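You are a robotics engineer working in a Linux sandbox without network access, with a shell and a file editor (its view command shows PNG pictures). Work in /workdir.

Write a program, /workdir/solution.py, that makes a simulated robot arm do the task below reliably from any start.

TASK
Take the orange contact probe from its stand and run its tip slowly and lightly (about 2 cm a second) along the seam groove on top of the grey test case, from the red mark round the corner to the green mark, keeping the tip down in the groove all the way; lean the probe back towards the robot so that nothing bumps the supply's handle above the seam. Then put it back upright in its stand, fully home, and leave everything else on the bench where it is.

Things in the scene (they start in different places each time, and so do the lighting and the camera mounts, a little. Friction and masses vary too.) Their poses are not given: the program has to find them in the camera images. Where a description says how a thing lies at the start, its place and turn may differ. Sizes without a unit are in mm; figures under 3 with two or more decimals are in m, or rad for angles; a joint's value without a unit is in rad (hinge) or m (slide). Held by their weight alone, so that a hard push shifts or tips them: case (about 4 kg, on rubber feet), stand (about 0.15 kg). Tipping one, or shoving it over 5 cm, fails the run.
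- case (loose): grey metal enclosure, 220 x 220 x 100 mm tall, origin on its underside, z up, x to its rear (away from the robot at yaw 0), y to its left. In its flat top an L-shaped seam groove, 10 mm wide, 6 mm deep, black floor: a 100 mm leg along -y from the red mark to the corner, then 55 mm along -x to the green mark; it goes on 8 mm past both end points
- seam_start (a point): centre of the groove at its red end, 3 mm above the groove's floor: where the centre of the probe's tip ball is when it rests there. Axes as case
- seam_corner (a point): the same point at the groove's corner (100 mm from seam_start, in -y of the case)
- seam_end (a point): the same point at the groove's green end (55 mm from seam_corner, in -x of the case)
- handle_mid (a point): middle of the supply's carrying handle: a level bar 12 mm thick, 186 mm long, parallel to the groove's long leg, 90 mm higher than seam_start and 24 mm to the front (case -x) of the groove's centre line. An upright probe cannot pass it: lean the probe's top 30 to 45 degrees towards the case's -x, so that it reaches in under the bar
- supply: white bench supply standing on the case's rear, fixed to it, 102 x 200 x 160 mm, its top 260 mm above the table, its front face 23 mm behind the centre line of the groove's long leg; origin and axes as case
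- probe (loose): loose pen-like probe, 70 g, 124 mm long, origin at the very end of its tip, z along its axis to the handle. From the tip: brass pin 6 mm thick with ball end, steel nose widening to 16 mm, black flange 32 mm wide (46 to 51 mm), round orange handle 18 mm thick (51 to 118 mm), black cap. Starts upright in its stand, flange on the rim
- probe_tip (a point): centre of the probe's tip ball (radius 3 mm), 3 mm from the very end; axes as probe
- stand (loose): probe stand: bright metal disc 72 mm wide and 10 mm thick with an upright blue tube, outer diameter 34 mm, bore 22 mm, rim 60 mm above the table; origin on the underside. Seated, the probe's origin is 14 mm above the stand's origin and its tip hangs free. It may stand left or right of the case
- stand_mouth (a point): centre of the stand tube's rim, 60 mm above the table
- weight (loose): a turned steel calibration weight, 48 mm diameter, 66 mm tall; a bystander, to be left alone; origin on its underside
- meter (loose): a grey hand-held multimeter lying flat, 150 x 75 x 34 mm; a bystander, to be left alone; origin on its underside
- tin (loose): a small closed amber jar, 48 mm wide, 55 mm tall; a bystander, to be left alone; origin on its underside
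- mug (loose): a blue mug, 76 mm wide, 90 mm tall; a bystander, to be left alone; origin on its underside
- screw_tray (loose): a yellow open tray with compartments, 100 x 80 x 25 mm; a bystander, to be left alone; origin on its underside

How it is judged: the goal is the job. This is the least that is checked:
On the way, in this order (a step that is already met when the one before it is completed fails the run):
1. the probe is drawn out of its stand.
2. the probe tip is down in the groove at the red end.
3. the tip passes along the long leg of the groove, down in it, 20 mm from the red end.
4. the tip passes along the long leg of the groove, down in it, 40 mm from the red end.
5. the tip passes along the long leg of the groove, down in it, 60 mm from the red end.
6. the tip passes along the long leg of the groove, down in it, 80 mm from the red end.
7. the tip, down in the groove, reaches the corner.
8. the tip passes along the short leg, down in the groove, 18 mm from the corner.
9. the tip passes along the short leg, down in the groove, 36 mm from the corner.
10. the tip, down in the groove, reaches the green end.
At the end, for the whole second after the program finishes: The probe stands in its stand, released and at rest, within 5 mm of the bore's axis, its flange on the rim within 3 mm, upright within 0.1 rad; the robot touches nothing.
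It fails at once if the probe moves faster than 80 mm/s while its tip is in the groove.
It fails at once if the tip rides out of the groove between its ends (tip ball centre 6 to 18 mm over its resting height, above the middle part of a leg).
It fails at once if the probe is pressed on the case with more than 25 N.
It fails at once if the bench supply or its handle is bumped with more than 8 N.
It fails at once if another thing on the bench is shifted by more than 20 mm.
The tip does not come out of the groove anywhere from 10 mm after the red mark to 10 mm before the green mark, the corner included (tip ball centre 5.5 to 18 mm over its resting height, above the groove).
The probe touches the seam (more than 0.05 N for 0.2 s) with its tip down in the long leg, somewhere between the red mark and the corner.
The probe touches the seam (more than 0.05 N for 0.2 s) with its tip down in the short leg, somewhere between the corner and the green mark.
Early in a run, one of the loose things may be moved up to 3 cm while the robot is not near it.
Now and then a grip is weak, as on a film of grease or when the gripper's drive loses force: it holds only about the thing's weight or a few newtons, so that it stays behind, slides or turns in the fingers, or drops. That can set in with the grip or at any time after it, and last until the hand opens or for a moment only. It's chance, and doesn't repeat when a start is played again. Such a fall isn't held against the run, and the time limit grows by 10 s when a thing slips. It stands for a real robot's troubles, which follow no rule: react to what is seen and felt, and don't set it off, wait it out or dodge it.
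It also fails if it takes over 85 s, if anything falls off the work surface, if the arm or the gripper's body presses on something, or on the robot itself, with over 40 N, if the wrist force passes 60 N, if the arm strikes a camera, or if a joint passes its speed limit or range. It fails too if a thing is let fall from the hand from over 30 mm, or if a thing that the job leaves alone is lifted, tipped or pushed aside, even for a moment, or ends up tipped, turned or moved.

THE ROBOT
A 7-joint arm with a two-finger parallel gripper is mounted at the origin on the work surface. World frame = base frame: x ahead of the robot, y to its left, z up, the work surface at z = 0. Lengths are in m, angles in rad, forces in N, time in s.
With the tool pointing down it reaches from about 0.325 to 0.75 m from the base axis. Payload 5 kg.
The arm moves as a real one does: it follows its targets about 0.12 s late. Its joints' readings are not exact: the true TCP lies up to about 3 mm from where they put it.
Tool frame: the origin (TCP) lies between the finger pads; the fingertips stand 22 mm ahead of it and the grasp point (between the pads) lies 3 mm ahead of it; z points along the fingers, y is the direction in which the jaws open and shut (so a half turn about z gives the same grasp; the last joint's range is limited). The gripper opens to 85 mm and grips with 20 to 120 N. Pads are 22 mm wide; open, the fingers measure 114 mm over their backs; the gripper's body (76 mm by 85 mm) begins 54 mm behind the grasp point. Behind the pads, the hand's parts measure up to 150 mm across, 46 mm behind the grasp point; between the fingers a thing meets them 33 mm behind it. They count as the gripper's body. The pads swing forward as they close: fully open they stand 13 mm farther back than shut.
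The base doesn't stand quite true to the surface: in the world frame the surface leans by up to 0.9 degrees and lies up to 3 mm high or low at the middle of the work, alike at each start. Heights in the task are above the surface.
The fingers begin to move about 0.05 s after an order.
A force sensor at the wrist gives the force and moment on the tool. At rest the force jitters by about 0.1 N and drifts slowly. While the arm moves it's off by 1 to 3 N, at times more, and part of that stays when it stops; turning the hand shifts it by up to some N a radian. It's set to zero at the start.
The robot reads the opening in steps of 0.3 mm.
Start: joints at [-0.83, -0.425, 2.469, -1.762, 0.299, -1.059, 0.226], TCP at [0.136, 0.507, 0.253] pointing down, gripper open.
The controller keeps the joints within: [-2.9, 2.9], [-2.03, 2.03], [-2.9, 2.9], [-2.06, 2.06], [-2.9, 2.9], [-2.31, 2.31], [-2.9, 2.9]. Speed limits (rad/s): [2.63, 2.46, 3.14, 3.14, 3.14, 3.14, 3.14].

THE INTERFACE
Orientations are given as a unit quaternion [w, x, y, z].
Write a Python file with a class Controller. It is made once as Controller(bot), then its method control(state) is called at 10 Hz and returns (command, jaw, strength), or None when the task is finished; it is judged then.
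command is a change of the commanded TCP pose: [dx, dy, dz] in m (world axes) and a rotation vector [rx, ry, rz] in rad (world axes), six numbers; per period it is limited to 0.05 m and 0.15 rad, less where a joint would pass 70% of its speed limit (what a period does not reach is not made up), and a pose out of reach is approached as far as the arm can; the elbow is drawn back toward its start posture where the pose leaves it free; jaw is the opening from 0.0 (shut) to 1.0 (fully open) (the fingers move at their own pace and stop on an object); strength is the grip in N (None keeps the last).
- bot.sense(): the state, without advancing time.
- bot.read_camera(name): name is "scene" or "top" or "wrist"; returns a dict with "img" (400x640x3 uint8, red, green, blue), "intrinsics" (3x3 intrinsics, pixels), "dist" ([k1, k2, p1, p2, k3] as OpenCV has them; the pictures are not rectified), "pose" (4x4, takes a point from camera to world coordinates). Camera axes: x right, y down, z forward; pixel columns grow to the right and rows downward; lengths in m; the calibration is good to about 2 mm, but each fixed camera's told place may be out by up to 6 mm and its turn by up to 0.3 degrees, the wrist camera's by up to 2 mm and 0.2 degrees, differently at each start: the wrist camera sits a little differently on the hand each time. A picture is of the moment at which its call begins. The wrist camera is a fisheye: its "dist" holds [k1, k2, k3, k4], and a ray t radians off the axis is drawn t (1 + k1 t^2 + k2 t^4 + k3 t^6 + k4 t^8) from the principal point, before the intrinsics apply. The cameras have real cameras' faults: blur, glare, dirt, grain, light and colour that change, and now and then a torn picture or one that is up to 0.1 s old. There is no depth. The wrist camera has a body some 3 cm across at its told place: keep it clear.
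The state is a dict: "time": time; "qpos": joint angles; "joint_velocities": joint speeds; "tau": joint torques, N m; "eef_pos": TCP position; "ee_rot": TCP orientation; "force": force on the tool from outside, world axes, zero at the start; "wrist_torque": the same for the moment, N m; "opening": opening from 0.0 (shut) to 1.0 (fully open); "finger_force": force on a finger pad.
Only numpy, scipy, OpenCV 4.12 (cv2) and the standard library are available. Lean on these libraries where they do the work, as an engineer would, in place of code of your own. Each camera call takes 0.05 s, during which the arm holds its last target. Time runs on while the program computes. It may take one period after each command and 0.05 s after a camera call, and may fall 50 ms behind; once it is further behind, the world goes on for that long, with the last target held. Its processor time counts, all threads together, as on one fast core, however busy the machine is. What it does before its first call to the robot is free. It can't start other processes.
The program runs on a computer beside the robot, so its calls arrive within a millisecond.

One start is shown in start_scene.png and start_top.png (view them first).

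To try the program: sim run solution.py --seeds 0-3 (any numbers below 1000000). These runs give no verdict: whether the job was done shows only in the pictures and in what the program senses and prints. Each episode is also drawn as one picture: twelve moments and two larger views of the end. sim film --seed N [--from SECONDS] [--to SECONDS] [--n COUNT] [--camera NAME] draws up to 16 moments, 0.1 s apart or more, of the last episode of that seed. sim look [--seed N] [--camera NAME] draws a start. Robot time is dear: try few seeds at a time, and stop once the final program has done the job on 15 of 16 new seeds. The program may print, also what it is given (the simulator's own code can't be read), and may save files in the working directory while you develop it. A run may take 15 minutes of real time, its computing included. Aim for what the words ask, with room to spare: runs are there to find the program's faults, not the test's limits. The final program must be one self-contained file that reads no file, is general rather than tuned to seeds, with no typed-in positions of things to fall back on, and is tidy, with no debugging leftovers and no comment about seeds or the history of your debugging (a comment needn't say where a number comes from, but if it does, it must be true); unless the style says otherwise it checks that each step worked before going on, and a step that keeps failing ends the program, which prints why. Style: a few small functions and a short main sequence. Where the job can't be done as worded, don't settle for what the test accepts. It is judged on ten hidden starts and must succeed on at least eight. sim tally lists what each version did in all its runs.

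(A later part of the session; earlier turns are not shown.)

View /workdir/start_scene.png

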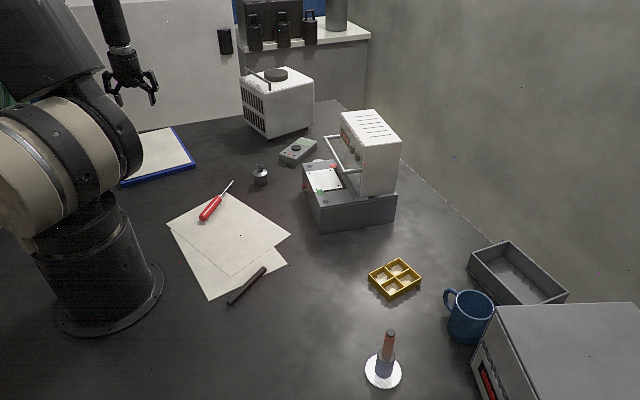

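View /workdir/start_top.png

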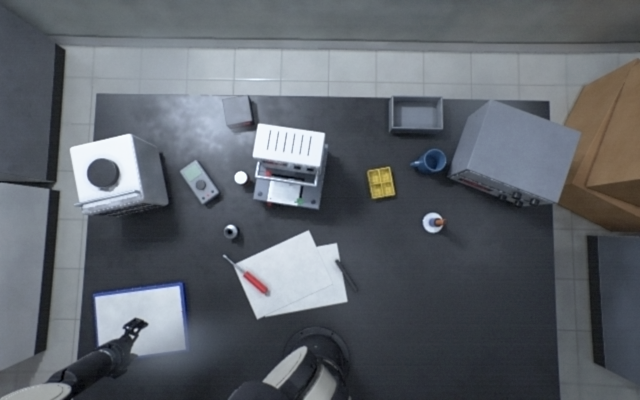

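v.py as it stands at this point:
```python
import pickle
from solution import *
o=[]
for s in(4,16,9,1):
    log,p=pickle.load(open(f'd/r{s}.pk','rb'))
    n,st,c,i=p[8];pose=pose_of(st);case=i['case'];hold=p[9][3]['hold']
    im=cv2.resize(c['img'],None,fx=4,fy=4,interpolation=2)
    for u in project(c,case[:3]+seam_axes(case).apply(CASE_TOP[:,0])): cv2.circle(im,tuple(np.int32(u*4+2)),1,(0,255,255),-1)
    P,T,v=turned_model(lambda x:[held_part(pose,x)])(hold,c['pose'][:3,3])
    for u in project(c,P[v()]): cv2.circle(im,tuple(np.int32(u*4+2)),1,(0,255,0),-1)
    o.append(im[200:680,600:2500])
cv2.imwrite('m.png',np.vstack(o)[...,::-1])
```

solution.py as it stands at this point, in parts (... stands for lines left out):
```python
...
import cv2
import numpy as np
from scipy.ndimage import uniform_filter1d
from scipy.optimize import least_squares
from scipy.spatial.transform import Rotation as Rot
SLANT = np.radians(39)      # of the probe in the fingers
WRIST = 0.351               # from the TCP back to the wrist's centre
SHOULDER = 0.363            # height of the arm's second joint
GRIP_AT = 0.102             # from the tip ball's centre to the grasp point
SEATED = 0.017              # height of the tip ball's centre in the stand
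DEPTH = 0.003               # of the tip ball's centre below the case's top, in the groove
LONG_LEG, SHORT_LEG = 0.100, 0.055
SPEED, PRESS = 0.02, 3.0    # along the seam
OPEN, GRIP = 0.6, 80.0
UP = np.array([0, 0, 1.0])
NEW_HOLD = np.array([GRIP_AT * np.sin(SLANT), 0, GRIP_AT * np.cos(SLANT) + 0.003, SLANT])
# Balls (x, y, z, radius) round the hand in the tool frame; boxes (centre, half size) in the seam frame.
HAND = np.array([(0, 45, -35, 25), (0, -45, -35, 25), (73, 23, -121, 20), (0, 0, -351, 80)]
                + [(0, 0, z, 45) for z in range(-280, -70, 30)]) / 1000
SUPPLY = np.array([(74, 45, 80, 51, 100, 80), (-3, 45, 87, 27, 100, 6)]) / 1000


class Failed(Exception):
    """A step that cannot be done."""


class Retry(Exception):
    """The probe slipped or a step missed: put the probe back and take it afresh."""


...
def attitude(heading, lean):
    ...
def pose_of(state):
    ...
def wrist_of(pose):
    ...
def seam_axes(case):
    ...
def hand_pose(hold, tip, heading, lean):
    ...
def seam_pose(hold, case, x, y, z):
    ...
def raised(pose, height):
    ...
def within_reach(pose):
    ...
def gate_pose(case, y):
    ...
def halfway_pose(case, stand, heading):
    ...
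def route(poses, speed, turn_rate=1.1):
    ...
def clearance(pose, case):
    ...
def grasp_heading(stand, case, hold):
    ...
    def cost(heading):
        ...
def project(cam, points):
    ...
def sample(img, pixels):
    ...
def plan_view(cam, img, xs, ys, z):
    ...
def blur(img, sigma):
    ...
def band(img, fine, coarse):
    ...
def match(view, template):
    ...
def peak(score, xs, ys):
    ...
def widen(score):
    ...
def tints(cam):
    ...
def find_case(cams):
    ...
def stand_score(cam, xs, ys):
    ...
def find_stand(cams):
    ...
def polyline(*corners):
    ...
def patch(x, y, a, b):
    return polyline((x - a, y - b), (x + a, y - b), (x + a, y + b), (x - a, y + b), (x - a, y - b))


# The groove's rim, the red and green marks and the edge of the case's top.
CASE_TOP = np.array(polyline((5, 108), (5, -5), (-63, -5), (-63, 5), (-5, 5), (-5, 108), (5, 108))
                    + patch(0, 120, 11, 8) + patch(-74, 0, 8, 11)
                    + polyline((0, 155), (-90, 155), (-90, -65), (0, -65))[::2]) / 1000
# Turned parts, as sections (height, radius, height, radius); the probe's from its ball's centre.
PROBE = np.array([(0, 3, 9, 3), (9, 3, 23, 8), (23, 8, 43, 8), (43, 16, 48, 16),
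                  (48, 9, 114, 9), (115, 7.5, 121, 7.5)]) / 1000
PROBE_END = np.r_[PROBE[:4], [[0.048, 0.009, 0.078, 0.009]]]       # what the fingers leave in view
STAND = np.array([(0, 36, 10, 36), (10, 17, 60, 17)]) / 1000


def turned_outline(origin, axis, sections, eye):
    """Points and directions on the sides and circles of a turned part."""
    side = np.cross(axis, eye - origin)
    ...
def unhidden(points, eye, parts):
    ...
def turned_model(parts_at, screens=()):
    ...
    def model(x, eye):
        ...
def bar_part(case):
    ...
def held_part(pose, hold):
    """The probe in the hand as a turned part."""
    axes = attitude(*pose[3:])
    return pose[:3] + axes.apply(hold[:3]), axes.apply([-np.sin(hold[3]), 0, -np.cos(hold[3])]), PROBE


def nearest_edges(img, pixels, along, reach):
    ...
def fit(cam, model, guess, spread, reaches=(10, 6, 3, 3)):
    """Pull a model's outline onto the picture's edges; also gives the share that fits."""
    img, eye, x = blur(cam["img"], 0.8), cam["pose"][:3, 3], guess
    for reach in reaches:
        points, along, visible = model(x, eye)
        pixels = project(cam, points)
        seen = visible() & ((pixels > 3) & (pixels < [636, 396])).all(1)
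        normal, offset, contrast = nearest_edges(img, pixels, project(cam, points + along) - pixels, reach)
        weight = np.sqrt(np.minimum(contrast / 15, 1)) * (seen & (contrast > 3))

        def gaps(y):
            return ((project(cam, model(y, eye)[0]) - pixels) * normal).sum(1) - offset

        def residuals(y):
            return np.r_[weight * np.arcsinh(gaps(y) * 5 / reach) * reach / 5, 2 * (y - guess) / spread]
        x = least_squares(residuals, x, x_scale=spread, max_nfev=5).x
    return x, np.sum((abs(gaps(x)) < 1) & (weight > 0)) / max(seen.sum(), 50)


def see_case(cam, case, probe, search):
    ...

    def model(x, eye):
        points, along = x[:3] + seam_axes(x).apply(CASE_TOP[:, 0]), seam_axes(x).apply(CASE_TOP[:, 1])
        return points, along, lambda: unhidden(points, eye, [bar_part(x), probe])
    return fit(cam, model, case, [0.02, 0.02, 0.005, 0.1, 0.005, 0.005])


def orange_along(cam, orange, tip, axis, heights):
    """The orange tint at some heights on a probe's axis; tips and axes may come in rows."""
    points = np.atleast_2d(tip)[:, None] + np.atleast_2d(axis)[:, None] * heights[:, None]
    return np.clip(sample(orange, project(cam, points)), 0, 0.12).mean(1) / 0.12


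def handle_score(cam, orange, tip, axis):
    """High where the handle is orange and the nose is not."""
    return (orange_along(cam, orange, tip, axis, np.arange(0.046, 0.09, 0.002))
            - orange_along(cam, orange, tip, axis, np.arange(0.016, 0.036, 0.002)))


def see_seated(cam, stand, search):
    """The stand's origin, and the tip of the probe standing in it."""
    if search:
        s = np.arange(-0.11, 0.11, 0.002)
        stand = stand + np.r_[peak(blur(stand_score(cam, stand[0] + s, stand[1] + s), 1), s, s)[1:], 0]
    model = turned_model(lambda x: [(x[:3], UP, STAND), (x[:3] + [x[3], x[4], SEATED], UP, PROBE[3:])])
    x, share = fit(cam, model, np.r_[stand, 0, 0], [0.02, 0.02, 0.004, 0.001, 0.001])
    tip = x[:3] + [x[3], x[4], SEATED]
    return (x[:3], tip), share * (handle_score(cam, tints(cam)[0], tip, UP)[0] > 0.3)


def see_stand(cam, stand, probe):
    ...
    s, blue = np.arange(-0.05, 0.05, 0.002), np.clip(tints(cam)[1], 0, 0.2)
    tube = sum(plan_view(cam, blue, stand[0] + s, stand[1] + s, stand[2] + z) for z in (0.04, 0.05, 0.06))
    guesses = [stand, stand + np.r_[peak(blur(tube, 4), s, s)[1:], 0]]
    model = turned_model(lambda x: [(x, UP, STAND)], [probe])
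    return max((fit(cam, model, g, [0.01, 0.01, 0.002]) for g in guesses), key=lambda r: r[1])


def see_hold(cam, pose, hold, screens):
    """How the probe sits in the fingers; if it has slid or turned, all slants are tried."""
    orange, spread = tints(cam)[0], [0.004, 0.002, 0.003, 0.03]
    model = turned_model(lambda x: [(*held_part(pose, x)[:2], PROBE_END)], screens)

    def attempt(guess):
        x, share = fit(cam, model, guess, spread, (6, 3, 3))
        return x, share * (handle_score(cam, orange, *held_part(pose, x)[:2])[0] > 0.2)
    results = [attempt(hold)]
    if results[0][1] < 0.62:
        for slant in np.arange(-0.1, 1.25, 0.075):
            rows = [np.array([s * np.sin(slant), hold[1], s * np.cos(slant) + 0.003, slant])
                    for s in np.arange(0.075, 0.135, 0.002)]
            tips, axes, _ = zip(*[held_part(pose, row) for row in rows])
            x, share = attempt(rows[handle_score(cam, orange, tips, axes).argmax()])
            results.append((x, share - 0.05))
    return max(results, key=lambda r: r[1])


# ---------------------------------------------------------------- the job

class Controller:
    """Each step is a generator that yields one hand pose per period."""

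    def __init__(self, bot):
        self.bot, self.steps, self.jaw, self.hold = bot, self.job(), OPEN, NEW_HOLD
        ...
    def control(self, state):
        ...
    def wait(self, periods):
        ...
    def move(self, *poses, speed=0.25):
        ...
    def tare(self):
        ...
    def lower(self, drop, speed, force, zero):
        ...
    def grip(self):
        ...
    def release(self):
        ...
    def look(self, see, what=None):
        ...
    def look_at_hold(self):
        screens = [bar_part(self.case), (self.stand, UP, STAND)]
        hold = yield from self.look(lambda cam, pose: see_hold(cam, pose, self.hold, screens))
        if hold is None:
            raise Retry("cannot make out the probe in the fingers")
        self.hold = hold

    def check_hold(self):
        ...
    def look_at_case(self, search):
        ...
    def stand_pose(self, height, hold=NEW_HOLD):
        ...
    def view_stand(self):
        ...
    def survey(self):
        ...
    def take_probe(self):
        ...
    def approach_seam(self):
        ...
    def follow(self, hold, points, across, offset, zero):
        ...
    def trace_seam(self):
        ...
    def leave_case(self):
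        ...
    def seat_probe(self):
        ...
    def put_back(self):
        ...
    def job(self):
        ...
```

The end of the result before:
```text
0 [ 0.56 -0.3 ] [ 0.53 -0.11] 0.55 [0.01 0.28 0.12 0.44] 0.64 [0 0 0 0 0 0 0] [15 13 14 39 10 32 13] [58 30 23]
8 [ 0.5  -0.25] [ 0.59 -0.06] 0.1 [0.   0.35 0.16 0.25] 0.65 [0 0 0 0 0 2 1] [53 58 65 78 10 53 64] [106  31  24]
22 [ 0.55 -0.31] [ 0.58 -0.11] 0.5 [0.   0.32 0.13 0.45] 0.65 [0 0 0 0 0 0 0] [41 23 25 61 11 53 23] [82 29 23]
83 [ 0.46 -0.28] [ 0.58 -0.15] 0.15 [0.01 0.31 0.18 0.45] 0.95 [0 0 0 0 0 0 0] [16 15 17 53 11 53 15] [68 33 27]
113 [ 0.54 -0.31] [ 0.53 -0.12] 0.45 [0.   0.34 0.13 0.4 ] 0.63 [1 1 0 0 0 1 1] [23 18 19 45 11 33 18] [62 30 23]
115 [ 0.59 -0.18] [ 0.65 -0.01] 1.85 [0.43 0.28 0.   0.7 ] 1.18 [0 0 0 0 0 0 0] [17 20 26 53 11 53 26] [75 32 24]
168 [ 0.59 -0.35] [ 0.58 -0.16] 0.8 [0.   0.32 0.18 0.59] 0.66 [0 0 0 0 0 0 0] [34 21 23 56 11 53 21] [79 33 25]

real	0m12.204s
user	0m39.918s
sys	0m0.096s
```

```bash
cd /workdir; cat > th.py <<'E'
import pickle,glob,sys,time
import solution as S
from solution import *
from multiprocessing import Pool
np.set_printoptions(precision=1,suppress=True,linewidth=200)
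def run(f):
    log,p=pickle.load(open(f,'rb'));out=[];last=0;bad=0;sh=[];t=0
    for n,st,c,i in p:
        if n!='wrist' or not 14<st['opening']*85<19 or st['time']==last: continue
        last=st['time'];pose=pose_of(st);scr=[bar_part(i['case']),(i['stand'],UP,STAND)];t0=time.time()
        h,q=see_hold(c,pose,NEW_HOLD,scr);t+=time.time()-t0
        w=[see_hold(c,pose,g,scr)[0] for g in (NEW_HOLD+[-.012,0,.009,-.15],NEW_HOLD+[-.006,0,-.008,0],NEW_HOLD+[.003,0,.012,-.04])]
        e=max(np.linalg.norm((x-h)[:3]) for x in w)*1000
        out.append('%.0f:(%.1f %.1f %.0f|%.2f e%.0f)'%(last,h[0]*1e3,h[2]*1e3,np.degrees(h[3]),q,e))
    return f[3:-3]+' %.1fs '%t+' '.join(out)
if __name__=='__main__':
    for r in Pool(4).map(run,sorted(glob.glob('d/r*.pk'))): print(r)
E
export OMP_NUM_THREADS=1; time python3 th.py
python3 - <<'E'
exec(open('ed.py').read())
rep('img, eye, x = blur(cam["img"], 0.8), cam["pose"][:3, 3], guess','img, eye, x = 20 * np.sqrt(blur(cam["img"], 0.8) + 8), cam["pose"][:3, 3], guess')
rep("np.minimum(contrast / 15, 1)) * (seen & (contrast > 3))","np.minimum(contrast / 10, 1)) * (seen & (contrast > 2))")
rep("[[0.048, 0.009, 0.078, 0.009]]]       # what the fingers leave in view","[[0.048, 0.009, 0.078, 0.009]], PROBE[5:]]       # what the fingers leave in view")
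rep("PROBE_END)], screens)","PROBE_END)], screens)")
rep('''    if results[0][1] < 0.62:
        for slant in np.arange(-0.1, 1.25, 0.075):''','''    if results[0][1] < 0.62:
        for slant in np.arange(0, 1.2, 0.1):''')
rep('''            x, share = attempt(rows[handle_score(cam, orange, tips, axes).argmax()])
            results.append((x, share - 0.05))
''','''            results.append(attempt(rows[handle_score(cam, orange, tips, axes).argmax()]))
        results.append(attempt(max(results, key=lambda r: r[1])[0]))
''')
rep("[0.004, 0.002, 0.003, 0.03]","[0.005, 0.002, 0.005, 0.05]")
save()
E
time python3 th.py
```

```text
1 3.1s 9:(75.0 99.8 37|0.53 e0) 15:(63.9 81.6 38|0.68 e3) 16:(64.2 81.2 39|0.74 e3) 19:(63.9 82.1 39|0.71 e2) 21:(63.5 83.0 38|0.56 e12) 26:(64.5 81.8 40|0.68 e2) 35:(64.3 81.7 39|0.68 e2) 40:(63.6 82.1 38|0.63 e2) 42:(63.9 82.3 39|0.66 e6)
100 0.5s 7:(64.0 82.0 38|0.66 e8) 8:(64.2 82.8 39|0.74 e7) 12:(64.4 82.2 39|0.81 e1) 14:(64.1 84.0 39|0.73 e1) 19:(64.8 82.0 40|0.71 e2) 27:(65.2 81.9 40|0.76 e1) 33:(64.6 82.3 39|0.72 e14) 34:(64.6 81.8 39|0.67 e8)
101 1.7s 9:(64.3 83.4 39|0.76 e13) 11:(64.3 82.5 39|0.85 e7) 13:(64.1 81.5 39|0.81 e1) 16:(63.9 82.4 39|0.69 e13) 20:(64.9 81.2 40|0.53 e1) 30:(65.6 80.2 40|0.74 e1) 35:(64.4 82.0 39|0.86 e8) 36:(64.3 82.6 39|0.83 e8)
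102 0.0s 
103 9.8s 7:(63.9 81.6 39|0.72 e6) 8:(64.1 81.0 39|0.72 e10) 12:(51.3 101.7 28|0.46 e8) 15:(53.2 90.2 32|0.49 e4) 20:(52.5 90.7 31|0.57 e3) 21:(51.0 100.9 27|0.48 e7) 36:(64.5 82.1 39|0.50 e13) 41:(64.5 81.4 39|0.49 e10) 43:(65.0 80.3 39|0.49 e8) 46:(65.0 80.3 39|0.50 e13) 58:(63.5 81.8 39|0.70 e10) 59:(63.6 81.2 39|0.71 e52) 63:(63.6 81.3 39|0.79 e9) 65:(63.1 83.6 39|0.76 e9) 69:(64.3 81.5 40|0.64 e3) 78:(64.3 81.0 39|0.78 e2) 84:(63.8 80.8 39|0.75 e1) 85:(63.9 80.8 39|0.68 e3)
104 0.7s 7:(63.9 83.1 39|0.76 e5) 9:(63.9 82.7 39|0.83 e1) 11:(63.9 82.5 39|0.73 e2) 13:(63.4 83.3 39|0.73 e12) 17:(64.7 81.9 40|0.70 e1) 26:(64.6 82.1 40|0.70 e1) 31:(64.0 81.2 39|0.83 e2) 32:(63.8 82.8 39|0.84 e0)
105 2.5s 9:(64.4 83.1 39|0.68 e3) 10:(64.4 83.6 39|0.72 e17) 14:(64.4 83.1 39|0.78 e2) 16:(64.3 83.8 39|0.54 e8) 21:(65.4 82.8 41|0.60 e1) 30:(64.9 83.0 40|0.80 e12) 36:(64.5 83.4 39|0.79 e12) 37:(64.6 83.2 39|0.74 e17)
106 0.5s 7:(64.1 83.3 39|0.74 e3) 9:(64.0 83.1 39|0.83 e1) 11:(64.0 82.8 39|0.76 e1) 14:(63.5 84.9 39|0.75 e22) 18:(64.5 82.2 40|0.68 e1) 27:(64.7 82.2 40|0.62 e8) 32:(64.1 82.8 39|0.82 e1) 34:(64.1 82.8 39|0.86 e2)
11 0.4s 8:(64.3 83.3 39|0.75 e2) 11:(64.2 83.2 39|0.82 e1) 13:(63.9 84.1 39|0.75 e15) 27:(64.5 82.6 39|0.78 e1) 31:(64.3 83.2 39|0.77 e3)
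16 0.5s 9:(63.7 82.8 39|0.78 e7) 12:(63.6 81.9 39|0.81 e7) 14:(63.3 82.8 39|0.63 e16) 28:(63.7 81.7 39|0.70 e2) 30:(63.7 82.8 39|0.78 e12)
18 2.7s 8:(64.5 83.0 39|0.73 e1) 10:(60.9 85.8 36|0.69 e4) 13:(62.8 83.3 38|0.56 e15) 26:(61.0 86.0 37|0.75 e4) 29:(59.8 90.6 35|0.65 e0)
4 0.4s 10:(64.3 83.9 39|0.79 e10) 12:(64.2 82.0 39|0.75 e12) 14:(64.0 84.4 39|0.75 e16) 28:(64.5 83.6 40|0.71 e1) 31:(64.3 84.4 39|0.79 e13)
6 0.5s 7:(63.7 80.5 39|0.76 e3) 11:(63.6 80.8 39|0.78 e1) 13:(63.5 82.9 39|0.72 e18) 27:(63.7 80.8 39|0.73 e1) 31:(63.1 81.5 38|0.74 e5)
9 0.3s 8:(64.1 82.0 39|0.79 e1) 11:(64.0 82.1 39|0.74 e1) 13:(63.3 83.9 39|0.78 e31) 27:(64.0 82.1 39|0.74 e8) 31:(64.0 82.0 39|0.84 e2)
1 2.4s 9:(78.8 85.5 46|0.58 e0) 15:(64.6 81.1 39|0.69 e4) 16:(64.1 80.8 38|0.73 e0) 19:(64.0 81.1 39|0.71 e0) 21:(63.3 81.3 38|0.50 e11) 26:(64.3 81.0 39|0.64 e0) 35:(64.4 80.6 39|0.65 e0) 40:(63.6 81.0 38|0.63 e3) 42:(63.9 81.1 38|0.68 e4)
100 1.5s 7:(64.0 81.3 38|0.62 e0) 8:(64.3 81.3 39|0.72 e18) 12:(64.4 81.5 39|0.74 e8) 14:(64.1 82.3 39|0.56 e8) 19:(65.5 81.2 40|0.66 e13) 27:(65.4 80.8 40|0.71 e0) 33:(64.7 81.1 39|0.66 e5) 34:(64.5 81.1 39|0.66 e13)
101 1.3s 9:(65.6 81.1 41|0.67 e4) 11:(64.2 83.0 39|0.84 e12) 13:(63.9 82.7 39|0.80 e0) 16:(64.0 80.3 39|0.65 e13) 20:(65.0 80.0 40|0.64 e4) 30:(65.9 78.6 40|0.75 e1) 35:(64.4 79.8 39|0.81 e14) 36:(64.1 83.5 39|0.78 e12)
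102 0.0s 
103 9.1s 7:(64.1 80.8 39|0.73 e4) 8:(64.1 80.6 39|0.71 e8) 12:(51.1 102.0 28|0.53 e7) 15:(49.6 100.3 26|0.56 e6) 20:(49.4 100.3 26|0.52 e6) 21:(50.8 101.2 27|0.51 e7) 36:(63.8 81.6 38|0.52 e9) 41:(68.9 82.3 40|0.68 e0) 43:(65.4 80.9 40|0.52 e11) 46:(65.5 81.1 40|0.52 e11) 58:(63.5 80.4 39|0.67 e2) 59:(63.7 80.3 39|0.75 e8) 63:(63.6 80.5 39|0.78 e6) 65:(63.2 80.9 39|0.59 e7) 69:(64.9 80.1 41|0.62 e0) 78:(64.8 79.5 40|0.70 e0) 84:(63.8 80.1 39|0.71 e0) 85:(63.8 80.0 39|0.67 e0)
104 0.5s 7:(64.3 81.6 39|0.66 e5) 9:(63.9 81.6 39|0.78 e0) 11:(64.0 82.0 39|0.72 e0) 13:(63.4 82.5 39|0.67 e15) 17:(64.5 82.1 40|0.70 e4) 26:(64.8 81.5 40|0.74 e0) 31:(63.8 81.4 38|0.80 e0) 32:(63.8 81.6 39|0.78 e0)
105 2.0s 9:(64.6 82.5 40|0.68 e13) 10:(64.5 82.4 39|0.69 e7) 14:(64.5 82.5 39|0.74 e0) 16:(64.3 83.1 39|0.53 e12) 21:(65.6 82.6 41|0.61 e37) 30:(65.2 82.1 40|0.74 e1) 36:(64.5 82.2 39|0.71 e0) 37:(64.6 82.4 39|0.71 e10)
106 2.0s 7:(64.7 82.2 40|0.66 e0) 9:(64.1 82.2 39|0.77 e0) 11:(64.0 82.6 39|0.74 e0) 14:(63.4 83.2 39|0.55 e29) 18:(64.4 82.0 40|0.63 e2) 27:(64.9 81.9 40|0.62 e1) 32:(64.2 82.3 39|0.77 e0) 34:(64.1 82.3 39|0.81 e0)
11 0.4s 8:(64.3 81.3 39|0.71 e0) 11:(64.2 81.8 39|0.74 e0) 13:(63.9 82.1 39|0.67 e10) 27:(64.5 81.8 39|0.72 e0) 31:(64.4 81.3 39|0.71 e0)
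16 1.2s 9:(63.8 81.6 39|0.72 e0) 12:(63.6 81.0 39|0.75 e13) 14:(63.2 81.7 39|0.58 e14) 28:(63.8 81.4 39|0.68 e2) 30:(63.8 80.9 39|0.69 e2)
18 1.1s 8:(64.5 81.6 39|0.64 e0) 10:(60.4 86.7 36|0.73 e0) 13:(62.5 86.6 39|0.57 e18) 26:(60.7 86.9 36|0.72 e0) 29:(61.0 86.3 36|0.66 e1)
4 1.2s 10:(64.3 81.9 39|0.74 e14) 12:(64.2 82.2 39|0.73 e0) 14:(64.0 82.8 39|0.64 e11) 28:(64.6 82.2 40|0.70 e0) 31:(64.2 81.8 39|0.71 e14)
6 0.4s 7:(63.7 81.5 39|0.74 e3) 11:(63.4 82.1 39|0.75 e3) 13:(63.5 82.9 39|0.65 e18) 27:(63.6 82.2 39|0.68 e3) 31:(62.8 82.6 38|0.73 e4)
9 1.3s 8:(64.1 81.1 39|0.76 e4) 11:(64.0 81.3 39|0.70 e0) 13:(63.3 82.1 39|0.63 e22) 27:(64.0 81.8 39|0.75 e0) 31:(64.1 80.7 39|0.76 e42)

real	1m44.567s
user	6m4.094s
sys	0m11.128s

real	1m14.939s
user	4m28.039s
sys	0m7.863s
```

```bash
cd /workdir; cat > v.py <<'E'
import pickle,glob
from solution import *
o=[]
for s,ts in((103,(12,15,20,21,36,43,65)),(1,(9,21,40)),(105,(16,36)),(11,(8,13)),(9,(8,13)),(6,(8,13)),(16,(9,)),(18,(13,))):
    log,p=pickle.load(open(f'd/r{s}.pk','rb'))
    for t in ts:
        c=min(p[2:],key=lambda x:abs(x[1]['time']-t))[2]
        m=np.uint8(np.clip(tints(c)[0]*1000,0,255))[...,None].repeat(3,2)
        o.append(np.vstack([c['img'][60:380,210:310],m[60:380,210:310]]))
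cv2.imwrite('m.png',np.hstack(o)[...,::-1])
E
python3 v.py
```

View /workdir/m.png

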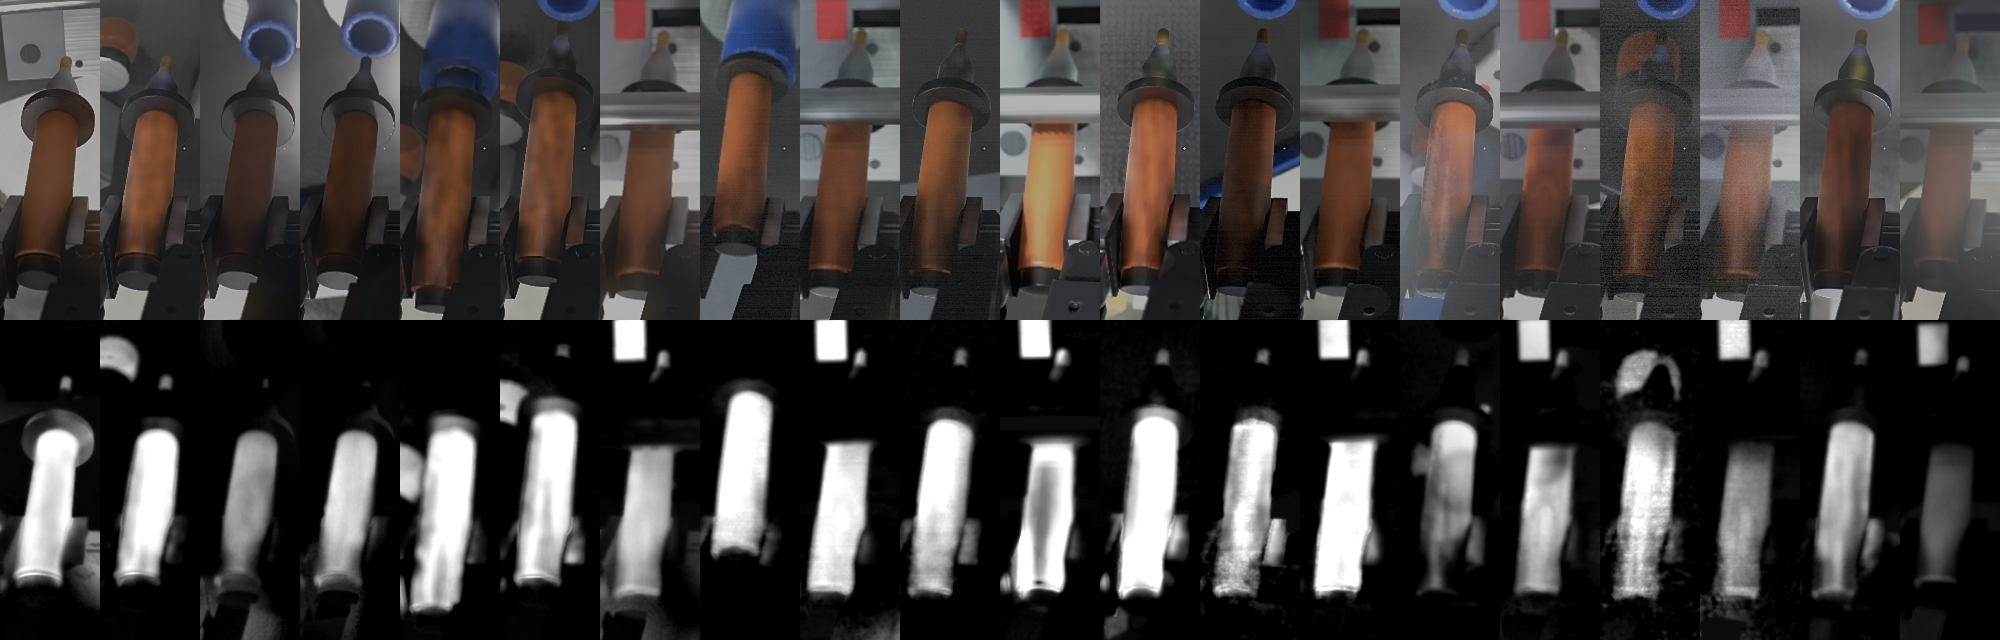

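```bash
cd /workdir; python3 - <<'E'
exec(open('ed.py').read())
between("def orange_along","def see_seated",'''def probe_score(cam, warm, tips, axes):
    """How well the warm colour starts and ends with the handle and the brass pin, for rows of probes."""
    tips, axes = np.atleast_2d(tips)[:, None], np.atleast_2d(axes)[:, None]
    front = np.cross(axes, np.cross(cam["pose"][:3, 3] - tips, axes))
    front /= np.linalg.norm(front, axis=2, keepdims=True)

    def at(heights, radius):
        return sample(warm, project(cam, tips + (np.c_[heights] * axes + radius * front) / 1000)).mean(1)
    cues = [at([60, 70, 80, 90, 100], 9), at([49, 52], 9) - at([44, 47], 9), at([110, 113], 9) - at([116, 119], 9),
            at([-2, 1, 4], 0) - at([-10, -7, 12, 15], 0)]
    return np.nansum(cues, 0)


''')
rep("share * (handle_score(cam, tints(cam)[0], tip, UP)[0] > 0.3)","share * (probe_score(cam, -tints(cam)[1], tip, UP)[0] > 0.12)")
between("def see_hold","# ---------------------------------------------------------------- the job",'''def see_hold(cam, pose, hold, bar, stand):
    """How the probe sits in the fingers. If its colours are not where expected, all holds are searched."""
    model = turned_model(lambda x: [(*held_part(pose, x)[:2], PROBE_END)], [bar, (stand, UP, STAND)])
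    warm, ends = -tints(cam)[1], bar[0] + np.outer(np.linspace(0, 0.19, 12), bar[1])
    if np.linalg.norm(held_part(pose, hold)[0] - ends, axis=1).min() < 0.11:
        cv2.polylines(warm, [np.int32(project(cam, ends))], False, np.nan, 46)

    def attempt(guess):
        x, share = fit(cam, model, guess, [0.005, 0.002, 0.005, 0.05], (5, 3, 3))
        return probe_score(cam, warm, *held_part(pose, x)[:2])[0], x, share
    aside, slant, length = np.meshgrid([0, -0.006, 0.006], np.arange(-0.1, 1.25, 0.025), np.arange(0.075, 0.135, 0.001),
                                       indexing="ij")
    holds = np.stack([length * np.sin(slant) + aside * np.cos(slant), 0 * slant,
                      length * np.cos(slant) - aside * np.sin(slant) + 0.003, slant], -1).reshape(3, -1, 4)
    scores = np.array([probe_score(cam, warm, *held_part(pose, rows)[:2]) for rows in holds])
    results = [attempt(hold)]
    if results[0][0] < 0.8 * scores.max() or results[0][2] < 0.5:
        results += [attempt(rows[score.argmax()]) for rows, score in zip(holds, scores)]
    return max(results, key=lambda r: r[0] / scores.max() + 2 * r[2])[1:]


''')
rep('''    axes = attitude(*pose[3:])
    return pose[:3] + axes.apply(hold[:3]), axes.apply([-np.sin(hold[3]), 0, -np.cos(hold[3])]), PROBE''','''    axes, slant = attitude(*pose[3:]), hold[..., 3]
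    return pose[:3] + axes.apply(hold[..., :3]), -axes.apply(np.stack([np.sin(slant), 0 * slant, np.cos(slant)], -1)), PROBE''')
rep('''        screens = [bar_part(self.case), (self.stand, UP, STAND)]
''','')
rep("see_hold(cam, pose, self.hold, screens)","see_hold(cam, pose, self.hold, bar_part(self.case), self.stand)")
save()
E
sed -i "s/scr=\[bar_part(i\['case'\]),(i\['stand'\],UP,STAND)\]/scr=[bar_part(i['case']),i['stand']]/; s/,scr)/,*scr)/g" th.py; export OMP_NUM_THREADS=1; time python3 th.py
```

```text
1 1.3s 9:(89.3 76.1 49|0.38 e0) 15:(64.6 81.0 39|0.68 e2) 16:(64.2 80.8 38|0.72 e0) 19:(64.0 81.1 39|0.71 e0) 21:(63.6 76.0 38|0.53 e0) 26:(64.3 81.0 39|0.64 e0) 35:(64.4 80.7 39|0.62 e0) 40:(63.6 80.8 38|0.68 e0) 42:(63.9 81.1 38|0.68 e0)
100 1.3s 7:(64.0 81.3 38|0.61 e51) 8:(64.3 81.3 39|0.71 e1) 12:(64.4 81.5 39|0.73 e0) 14:(64.2 80.5 40|0.43 e0) 19:(65.5 81.2 41|0.66 e0) 27:(65.4 80.8 40|0.72 e0) 33:(64.7 81.1 39|0.66 e0) 34:(64.5 81.1 39|0.67 e0)
101 1.8s 9:(65.7 81.2 41|0.68 e46) 11:(64.2 83.0 39|0.84 e3) 13:(63.9 82.7 39|0.80 e3) 16:(64.0 76.5 40|0.56 e0) 20:(64.8 83.5 40|0.61 e4) 30:(65.9 78.6 40|0.76 e0) 35:(64.4 79.8 39|0.80 e1) 36:(64.2 83.1 39|0.80 e9)
102 0.0s 
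103 3.8s 7:(63.9 81.0 39|0.72 e29) 8:(64.1 80.6 39|0.71 e0) 12:(49.6 94.1 28|0.75 e1) 15:(49.9 94.5 28|0.72 e1) 20:(49.7 94.2 28|0.79 e0) 21:(49.6 94.6 28|0.79 e0) 36:(82.6 55.1 59|0.35 e0) 41:(84.6 69.5 53|0.39 e0) 43:(68.2 82.8 40|0.72 e0) 46:(68.2 82.7 40|0.68 e0) 58:(63.7 80.3 39|0.67 e28) 59:(63.7 80.3 39|0.74 e0) 63:(63.6 80.5 39|0.78 e0) 65:(63.3 81.4 40|0.60 e0) 69:(64.7 80.3 40|0.60 e0) 78:(64.7 79.6 40|0.69 e0) 84:(63.8 80.1 39|0.71 e0) 85:(63.8 80.1 39|0.67 e0)
104 1.1s 7:(64.4 81.6 39|0.66 e43) 9:(63.9 81.6 39|0.78 e0) 11:(64.0 82.0 39|0.72 e0) 13:(63.6 74.6 39|0.51 e0) 17:(64.5 82.1 40|0.68 e0) 26:(64.8 81.5 40|0.75 e0) 31:(63.8 81.4 38|0.80 e0) 32:(63.8 81.6 39|0.77 e0)
105 1.3s 9:(64.6 82.5 40|0.67 e25) 10:(64.5 82.4 39|0.69 e0) 14:(64.5 82.5 39|0.74 e0) 16:(64.3 75.5 43|0.45 e0) 21:(65.4 82.6 41|0.61 e56) 30:(65.2 82.1 40|0.74 e0) 36:(64.5 82.2 39|0.71 e0) 37:(64.6 82.4 39|0.70 e0)
106 1.1s 7:(64.9 82.2 40|0.69 e28) 9:(64.1 82.2 39|0.77 e0) 11:(64.0 82.6 39|0.74 e0) 14:(63.5 80.5 41|0.52 e0) 18:(64.4 82.2 40|0.59 e2) 27:(64.8 82.0 40|0.62 e1) 32:(64.2 82.3 39|0.76 e0) 34:(64.1 82.3 39|0.80 e0)
11 0.7s 8:(64.3 81.3 39|0.71 e3) 11:(64.2 81.8 39|0.72 e0) 13:(64.0 77.9 40|0.55 e0) 27:(64.5 81.8 39|0.72 e0) 31:(64.4 81.3 39|0.71 e4)
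16 0.6s 9:(63.8 81.6 39|0.73 e1) 12:(63.6 81.0 39|0.76 e0) 14:(63.1 81.7 39|0.59 e9) 28:(63.8 81.4 39|0.69 e0) 30:(63.8 80.8 39|0.69 e0)
18 0.8s 8:(64.5 81.6 39|0.64 e6) 10:(60.5 86.7 36|0.72 e0) 13:(62.6 86.3 39|0.56 e0) 26:(60.7 86.9 36|0.72 e0) 29:(60.6 86.4 36|0.69 e0)
4 0.7s 10:(64.2 81.8 39|0.74 e0) 12:(64.2 82.2 39|0.73 e0) 14:(64.1 79.4 41|0.54 e0) 28:(64.6 82.2 40|0.70 e0) 31:(64.2 81.8 39|0.72 e0)
6 1.2s 7:(64.1 78.3 39|0.74 e0) 11:(63.4 82.1 39|0.75 e3) 13:(63.6 80.0 40|0.73 e0) 27:(63.6 82.3 39|0.70 e3) 31:(66.2 77.7 42|0.68 e0)
9 0.6s 8:(64.1 81.1 39|0.76 e0) 11:(64.0 81.3 39|0.71 e0) 13:(63.4 78.6 41|0.48 e0) 27:(64.0 81.8 39|0.74 e0) 31:(64.1 80.7 39|0.77 e0)

real	0m28.286s
user	1m37.727s
sys	0m3.090s
```

```bash
cd /workdir; python3 - <<'E'
exec(open('ed.py').read())
rep("at([60, 70, 80, 90, 100], 9)","at([75, 85, 95, 105], 9)")
rep("warm, ends = -tints(cam)[1], ","warm, ends = np.maximum(-tints(cam)[1], 0), ")
rep("probe_score(cam, -tints(cam)[1], tip, UP)","probe_score(cam, np.maximum(-tints(cam)[1], 0), tip, UP)")
rep("key=lambda r: r[0] / scores.max() + 2 * r[2])","key=lambda r: r[0] / scores.max() + 3 * r[2])")
rep("        results += [attempt(rows[score.argmax()]) for rows, score in zip(holds, scores)]\n","        results += [attempt(rows[score.argmax()]) for rows, score in zip(holds, scores)]\n    if DBG: print(scores.max(1),[(round(float(r[0]),2),r[1][2]*1e3//1,round(float(r[2]),2)) for r in results])\n")
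rep("class Failed","DBG=0\nclass Failed")
save()
E
export OMP_NUM_THREADS=1; time python3 th.py; cat > v.py <<'E'
import pickle,glob
import solution;solution.DBG=1
from solution import *
o=[]
for s,t in((100,14),(105,16),(104,13),(1,21),(9,13),(103,36),(103,41),(1,9)):
    log,p=pickle.load(open(f'd/r{s}.pk','rb'))
    n,st,c,i=min(p[2:],key=lambda x:abs(x[1]['time']-t));pose=pose_of(st)
    h,q=see_hold(c,pose,NEW_HOLD,bar_part(i['case']),i['stand'])
    P,T,v=turned_model(lambda x:[(*held_part(pose,x)[:2],PROBE_END)],[bar_part(i['case']),(i['stand'],UP,STAND)])(h,c['pose'][:3,3])
    im=cv2.resize(c['img'],None,fx=3,fy=3,interpolation=2)
    for u in project(c,P[v()]): cv2.circle(im,tuple(np.int32(u*3+1.5)),1,(0,255,0),-1)
    o.append(im[200:1150,650:900])
cv2.imwrite('m.png',np.hstack(o)[...,::-1])
E
python3 v.py
```

View /workdir/m.png

```text
1 1.3s 9:(74.6 92.9 40|0.72 e0) 15:(64.6 81.0 39|0.68 e2) 16:(64.2 80.8 38|0.72 e0) 19:(64.0 81.1 39|0.71 e0) 21:(63.3 81.3 38|0.54 e0) 26:(64.3 81.0 39|0.64 e0) 35:(64.4 80.7 39|0.62 e0) 40:(63.6 80.8 38|0.68 e0) 42:(63.9 81.1 38|0.68 e0)
100 0.9s 7:(64.0 81.3 38|0.61 e15) 8:(64.3 81.3 39|0.71 e0) 12:(64.4 81.5 39|0.73 e0) 14:(64.1 82.3 39|0.55 e0) 19:(65.5 81.2 41|0.66 e37) 27:(65.4 80.8 40|0.72 e0) 33:(64.7 81.1 39|0.66 e0) 34:(64.5 81.1 39|0.67 e0)
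101 0.8s 9:(65.7 81.2 41|0.68 e2) 11:(64.2 83.0 39|0.84 e3) 13:(63.9 82.7 39|0.80 e3) 16:(64.0 80.3 39|0.65 e4) 20:(64.8 83.5 40|0.61 e37) 30:(65.9 78.6 40|0.76 e0) 35:(64.4 79.8 39|0.80 e1) 36:(64.2 83.1 39|0.80 e4)
102 0.0s 
103 3.4s 7:(63.9 81.0 39|0.72 e24) 8:(64.1 80.6 39|0.71 e0) 12:(49.6 94.1 28|0.75 e1) 15:(49.8 94.3 28|0.73 e0) 20:(49.7 94.2 28|0.79 e0) 21:(49.5 93.8 28|0.78 e1) 36:(64.4 81.6 39|0.50 e36) 41:(64.4 81.7 39|0.50 e25) 43:(68.2 82.8 40|0.72 e0) 46:(67.8 82.8 39|0.74 e0) 58:(63.7 80.3 39|0.67 e14) 59:(63.7 80.3 39|0.74 e0) 63:(63.6 80.5 39|0.78 e0) 65:(63.2 81.1 39|0.56 e0) 69:(64.7 80.3 40|0.60 e0) 78:(64.7 79.6 40|0.69 e0) 84:(63.8 80.1 39|0.71 e0) 85:(63.8 80.1 39|0.67 e0)
104 0.8s 7:(64.4 81.6 39|0.66 e0) 9:(63.9 81.6 39|0.78 e0) 11:(64.0 82.0 39|0.72 e0) 13:(63.4 82.5 39|0.66 e0) 17:(64.5 82.1 40|0.68 e0) 26:(64.8 81.5 40|0.75 e0) 31:(63.8 81.4 38|0.80 e0) 32:(63.8 81.6 39|0.77 e0)
105 1.0s 9:(64.6 82.5 40|0.67 e21) 10:(64.5 82.4 39|0.69 e0) 14:(64.5 82.5 39|0.74 e0) 16:(64.3 83.2 40|0.51 e7) 21:(65.4 82.6 41|0.61 e32) 30:(65.2 82.1 40|0.74 e0) 36:(64.5 82.2 39|0.71 e0) 37:(64.6 82.4 39|0.70 e0)
106 1.3s 7:(64.9 82.2 40|0.69 e14) 9:(64.1 82.2 39|0.77 e1) 11:(64.0 82.6 39|0.74 e0) 14:(63.5 83.2 39|0.55 e3) 18:(64.4 82.2 40|0.59 e45) 27:(64.8 82.0 40|0.62 e1) 32:(64.2 82.3 39|0.76 e0) 34:(64.1 82.3 39|0.80 e20)
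11 0.5s 8:(64.3 81.3 39|0.71 e3) 11:(64.2 81.8 39|0.72 e0) 13:(63.9 82.1 39|0.67 e0) 27:(64.5 81.8 39|0.72 e0) 31:(64.4 81.3 39|0.71 e0)
16 0.4s 9:(63.8 81.6 39|0.73 e1) 12:(63.6 81.0 39|0.76 e0) 14:(63.1 81.7 39|0.59 e0) 28:(63.8 81.4 39|0.69 e0) 30:(63.8 80.8 39|0.69 e0)
18 0.6s 8:(64.5 81.6 39|0.64 e0) 10:(60.5 86.7 36|0.72 e0) 13:(62.6 86.3 39|0.56 e3) 26:(60.7 86.9 36|0.72 e0) 29:(60.5 86.3 35|0.70 e0)
4 0.4s 10:(64.2 81.8 39|0.74 e0) 12:(64.2 82.2 39|0.73 e0) 14:(64.0 82.7 39|0.60 e2) 28:(64.6 82.2 40|0.70 e0) 31:(64.2 81.8 39|0.72 e0)
6 0.9s 7:(63.6 81.6 39|0.77 e4) 11:(63.4 82.1 39|0.75 e3) 13:(63.6 80.0 40|0.73 e0) 27:(63.6 82.3 39|0.70 e3) 31:(63.1 78.0 37|0.69 e0)
9 0.4s 8:(64.1 81.1 39|0.76 e0) 11:(64.0 81.3 39|0.71 e0) 13:(63.3 82.1 39|0.65 e0) 27:(64.0 81.8 39|0.74 e0) 31:(64.1 80.7 39|0.77 e0)
[0.6615793 0.6675375 0.6465823] [(0.57, np.float64(82.0), 0.55)]
[0.5678249 0.5820669 0.5258664] [(0.52, np.float64(83.0), 0.51)]
[0.68679017 0.7040735  0.69702375] [(0.62, np.float64(82.0), 0.66)]
[0.6094268 0.5995526 0.6189585] [(0.55, np.float64(81.0), 0.54)]
[0.48412704 0.47945708 0.48563868] [(0.42, np.float64(82.0), 0.65)]
[0.5228641  0.5553851  0.49597126] [(0.39, np.float64(81.0), 0.5), (0.54, np.float64(60.0), 0.37), (0.58, np.float64(52.0), 0.38), (0.51, np.float64(64.0), 0.41)]
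[0.5317107  0.54615074 0.5312008 ] [(0.42, np.float64(81.0), 0.5), (0.53, np.float64(72.0), 0.4), (0.54, np.float64(68.0), 0.39), (0.53, np.float64(71.0), 0.34)]
[0.6154511 0.5963297 0.6187753] [(0.21, np.float64(81.0), 0.39), (0.61, np.float64(92.0), 0.72), (0.59, np.float64(87.0), 0.52), (0.6, np.float64(87.0), 0.51)]

real	0m26.343s
user	1m33.412s
sys	0m3.093s
```

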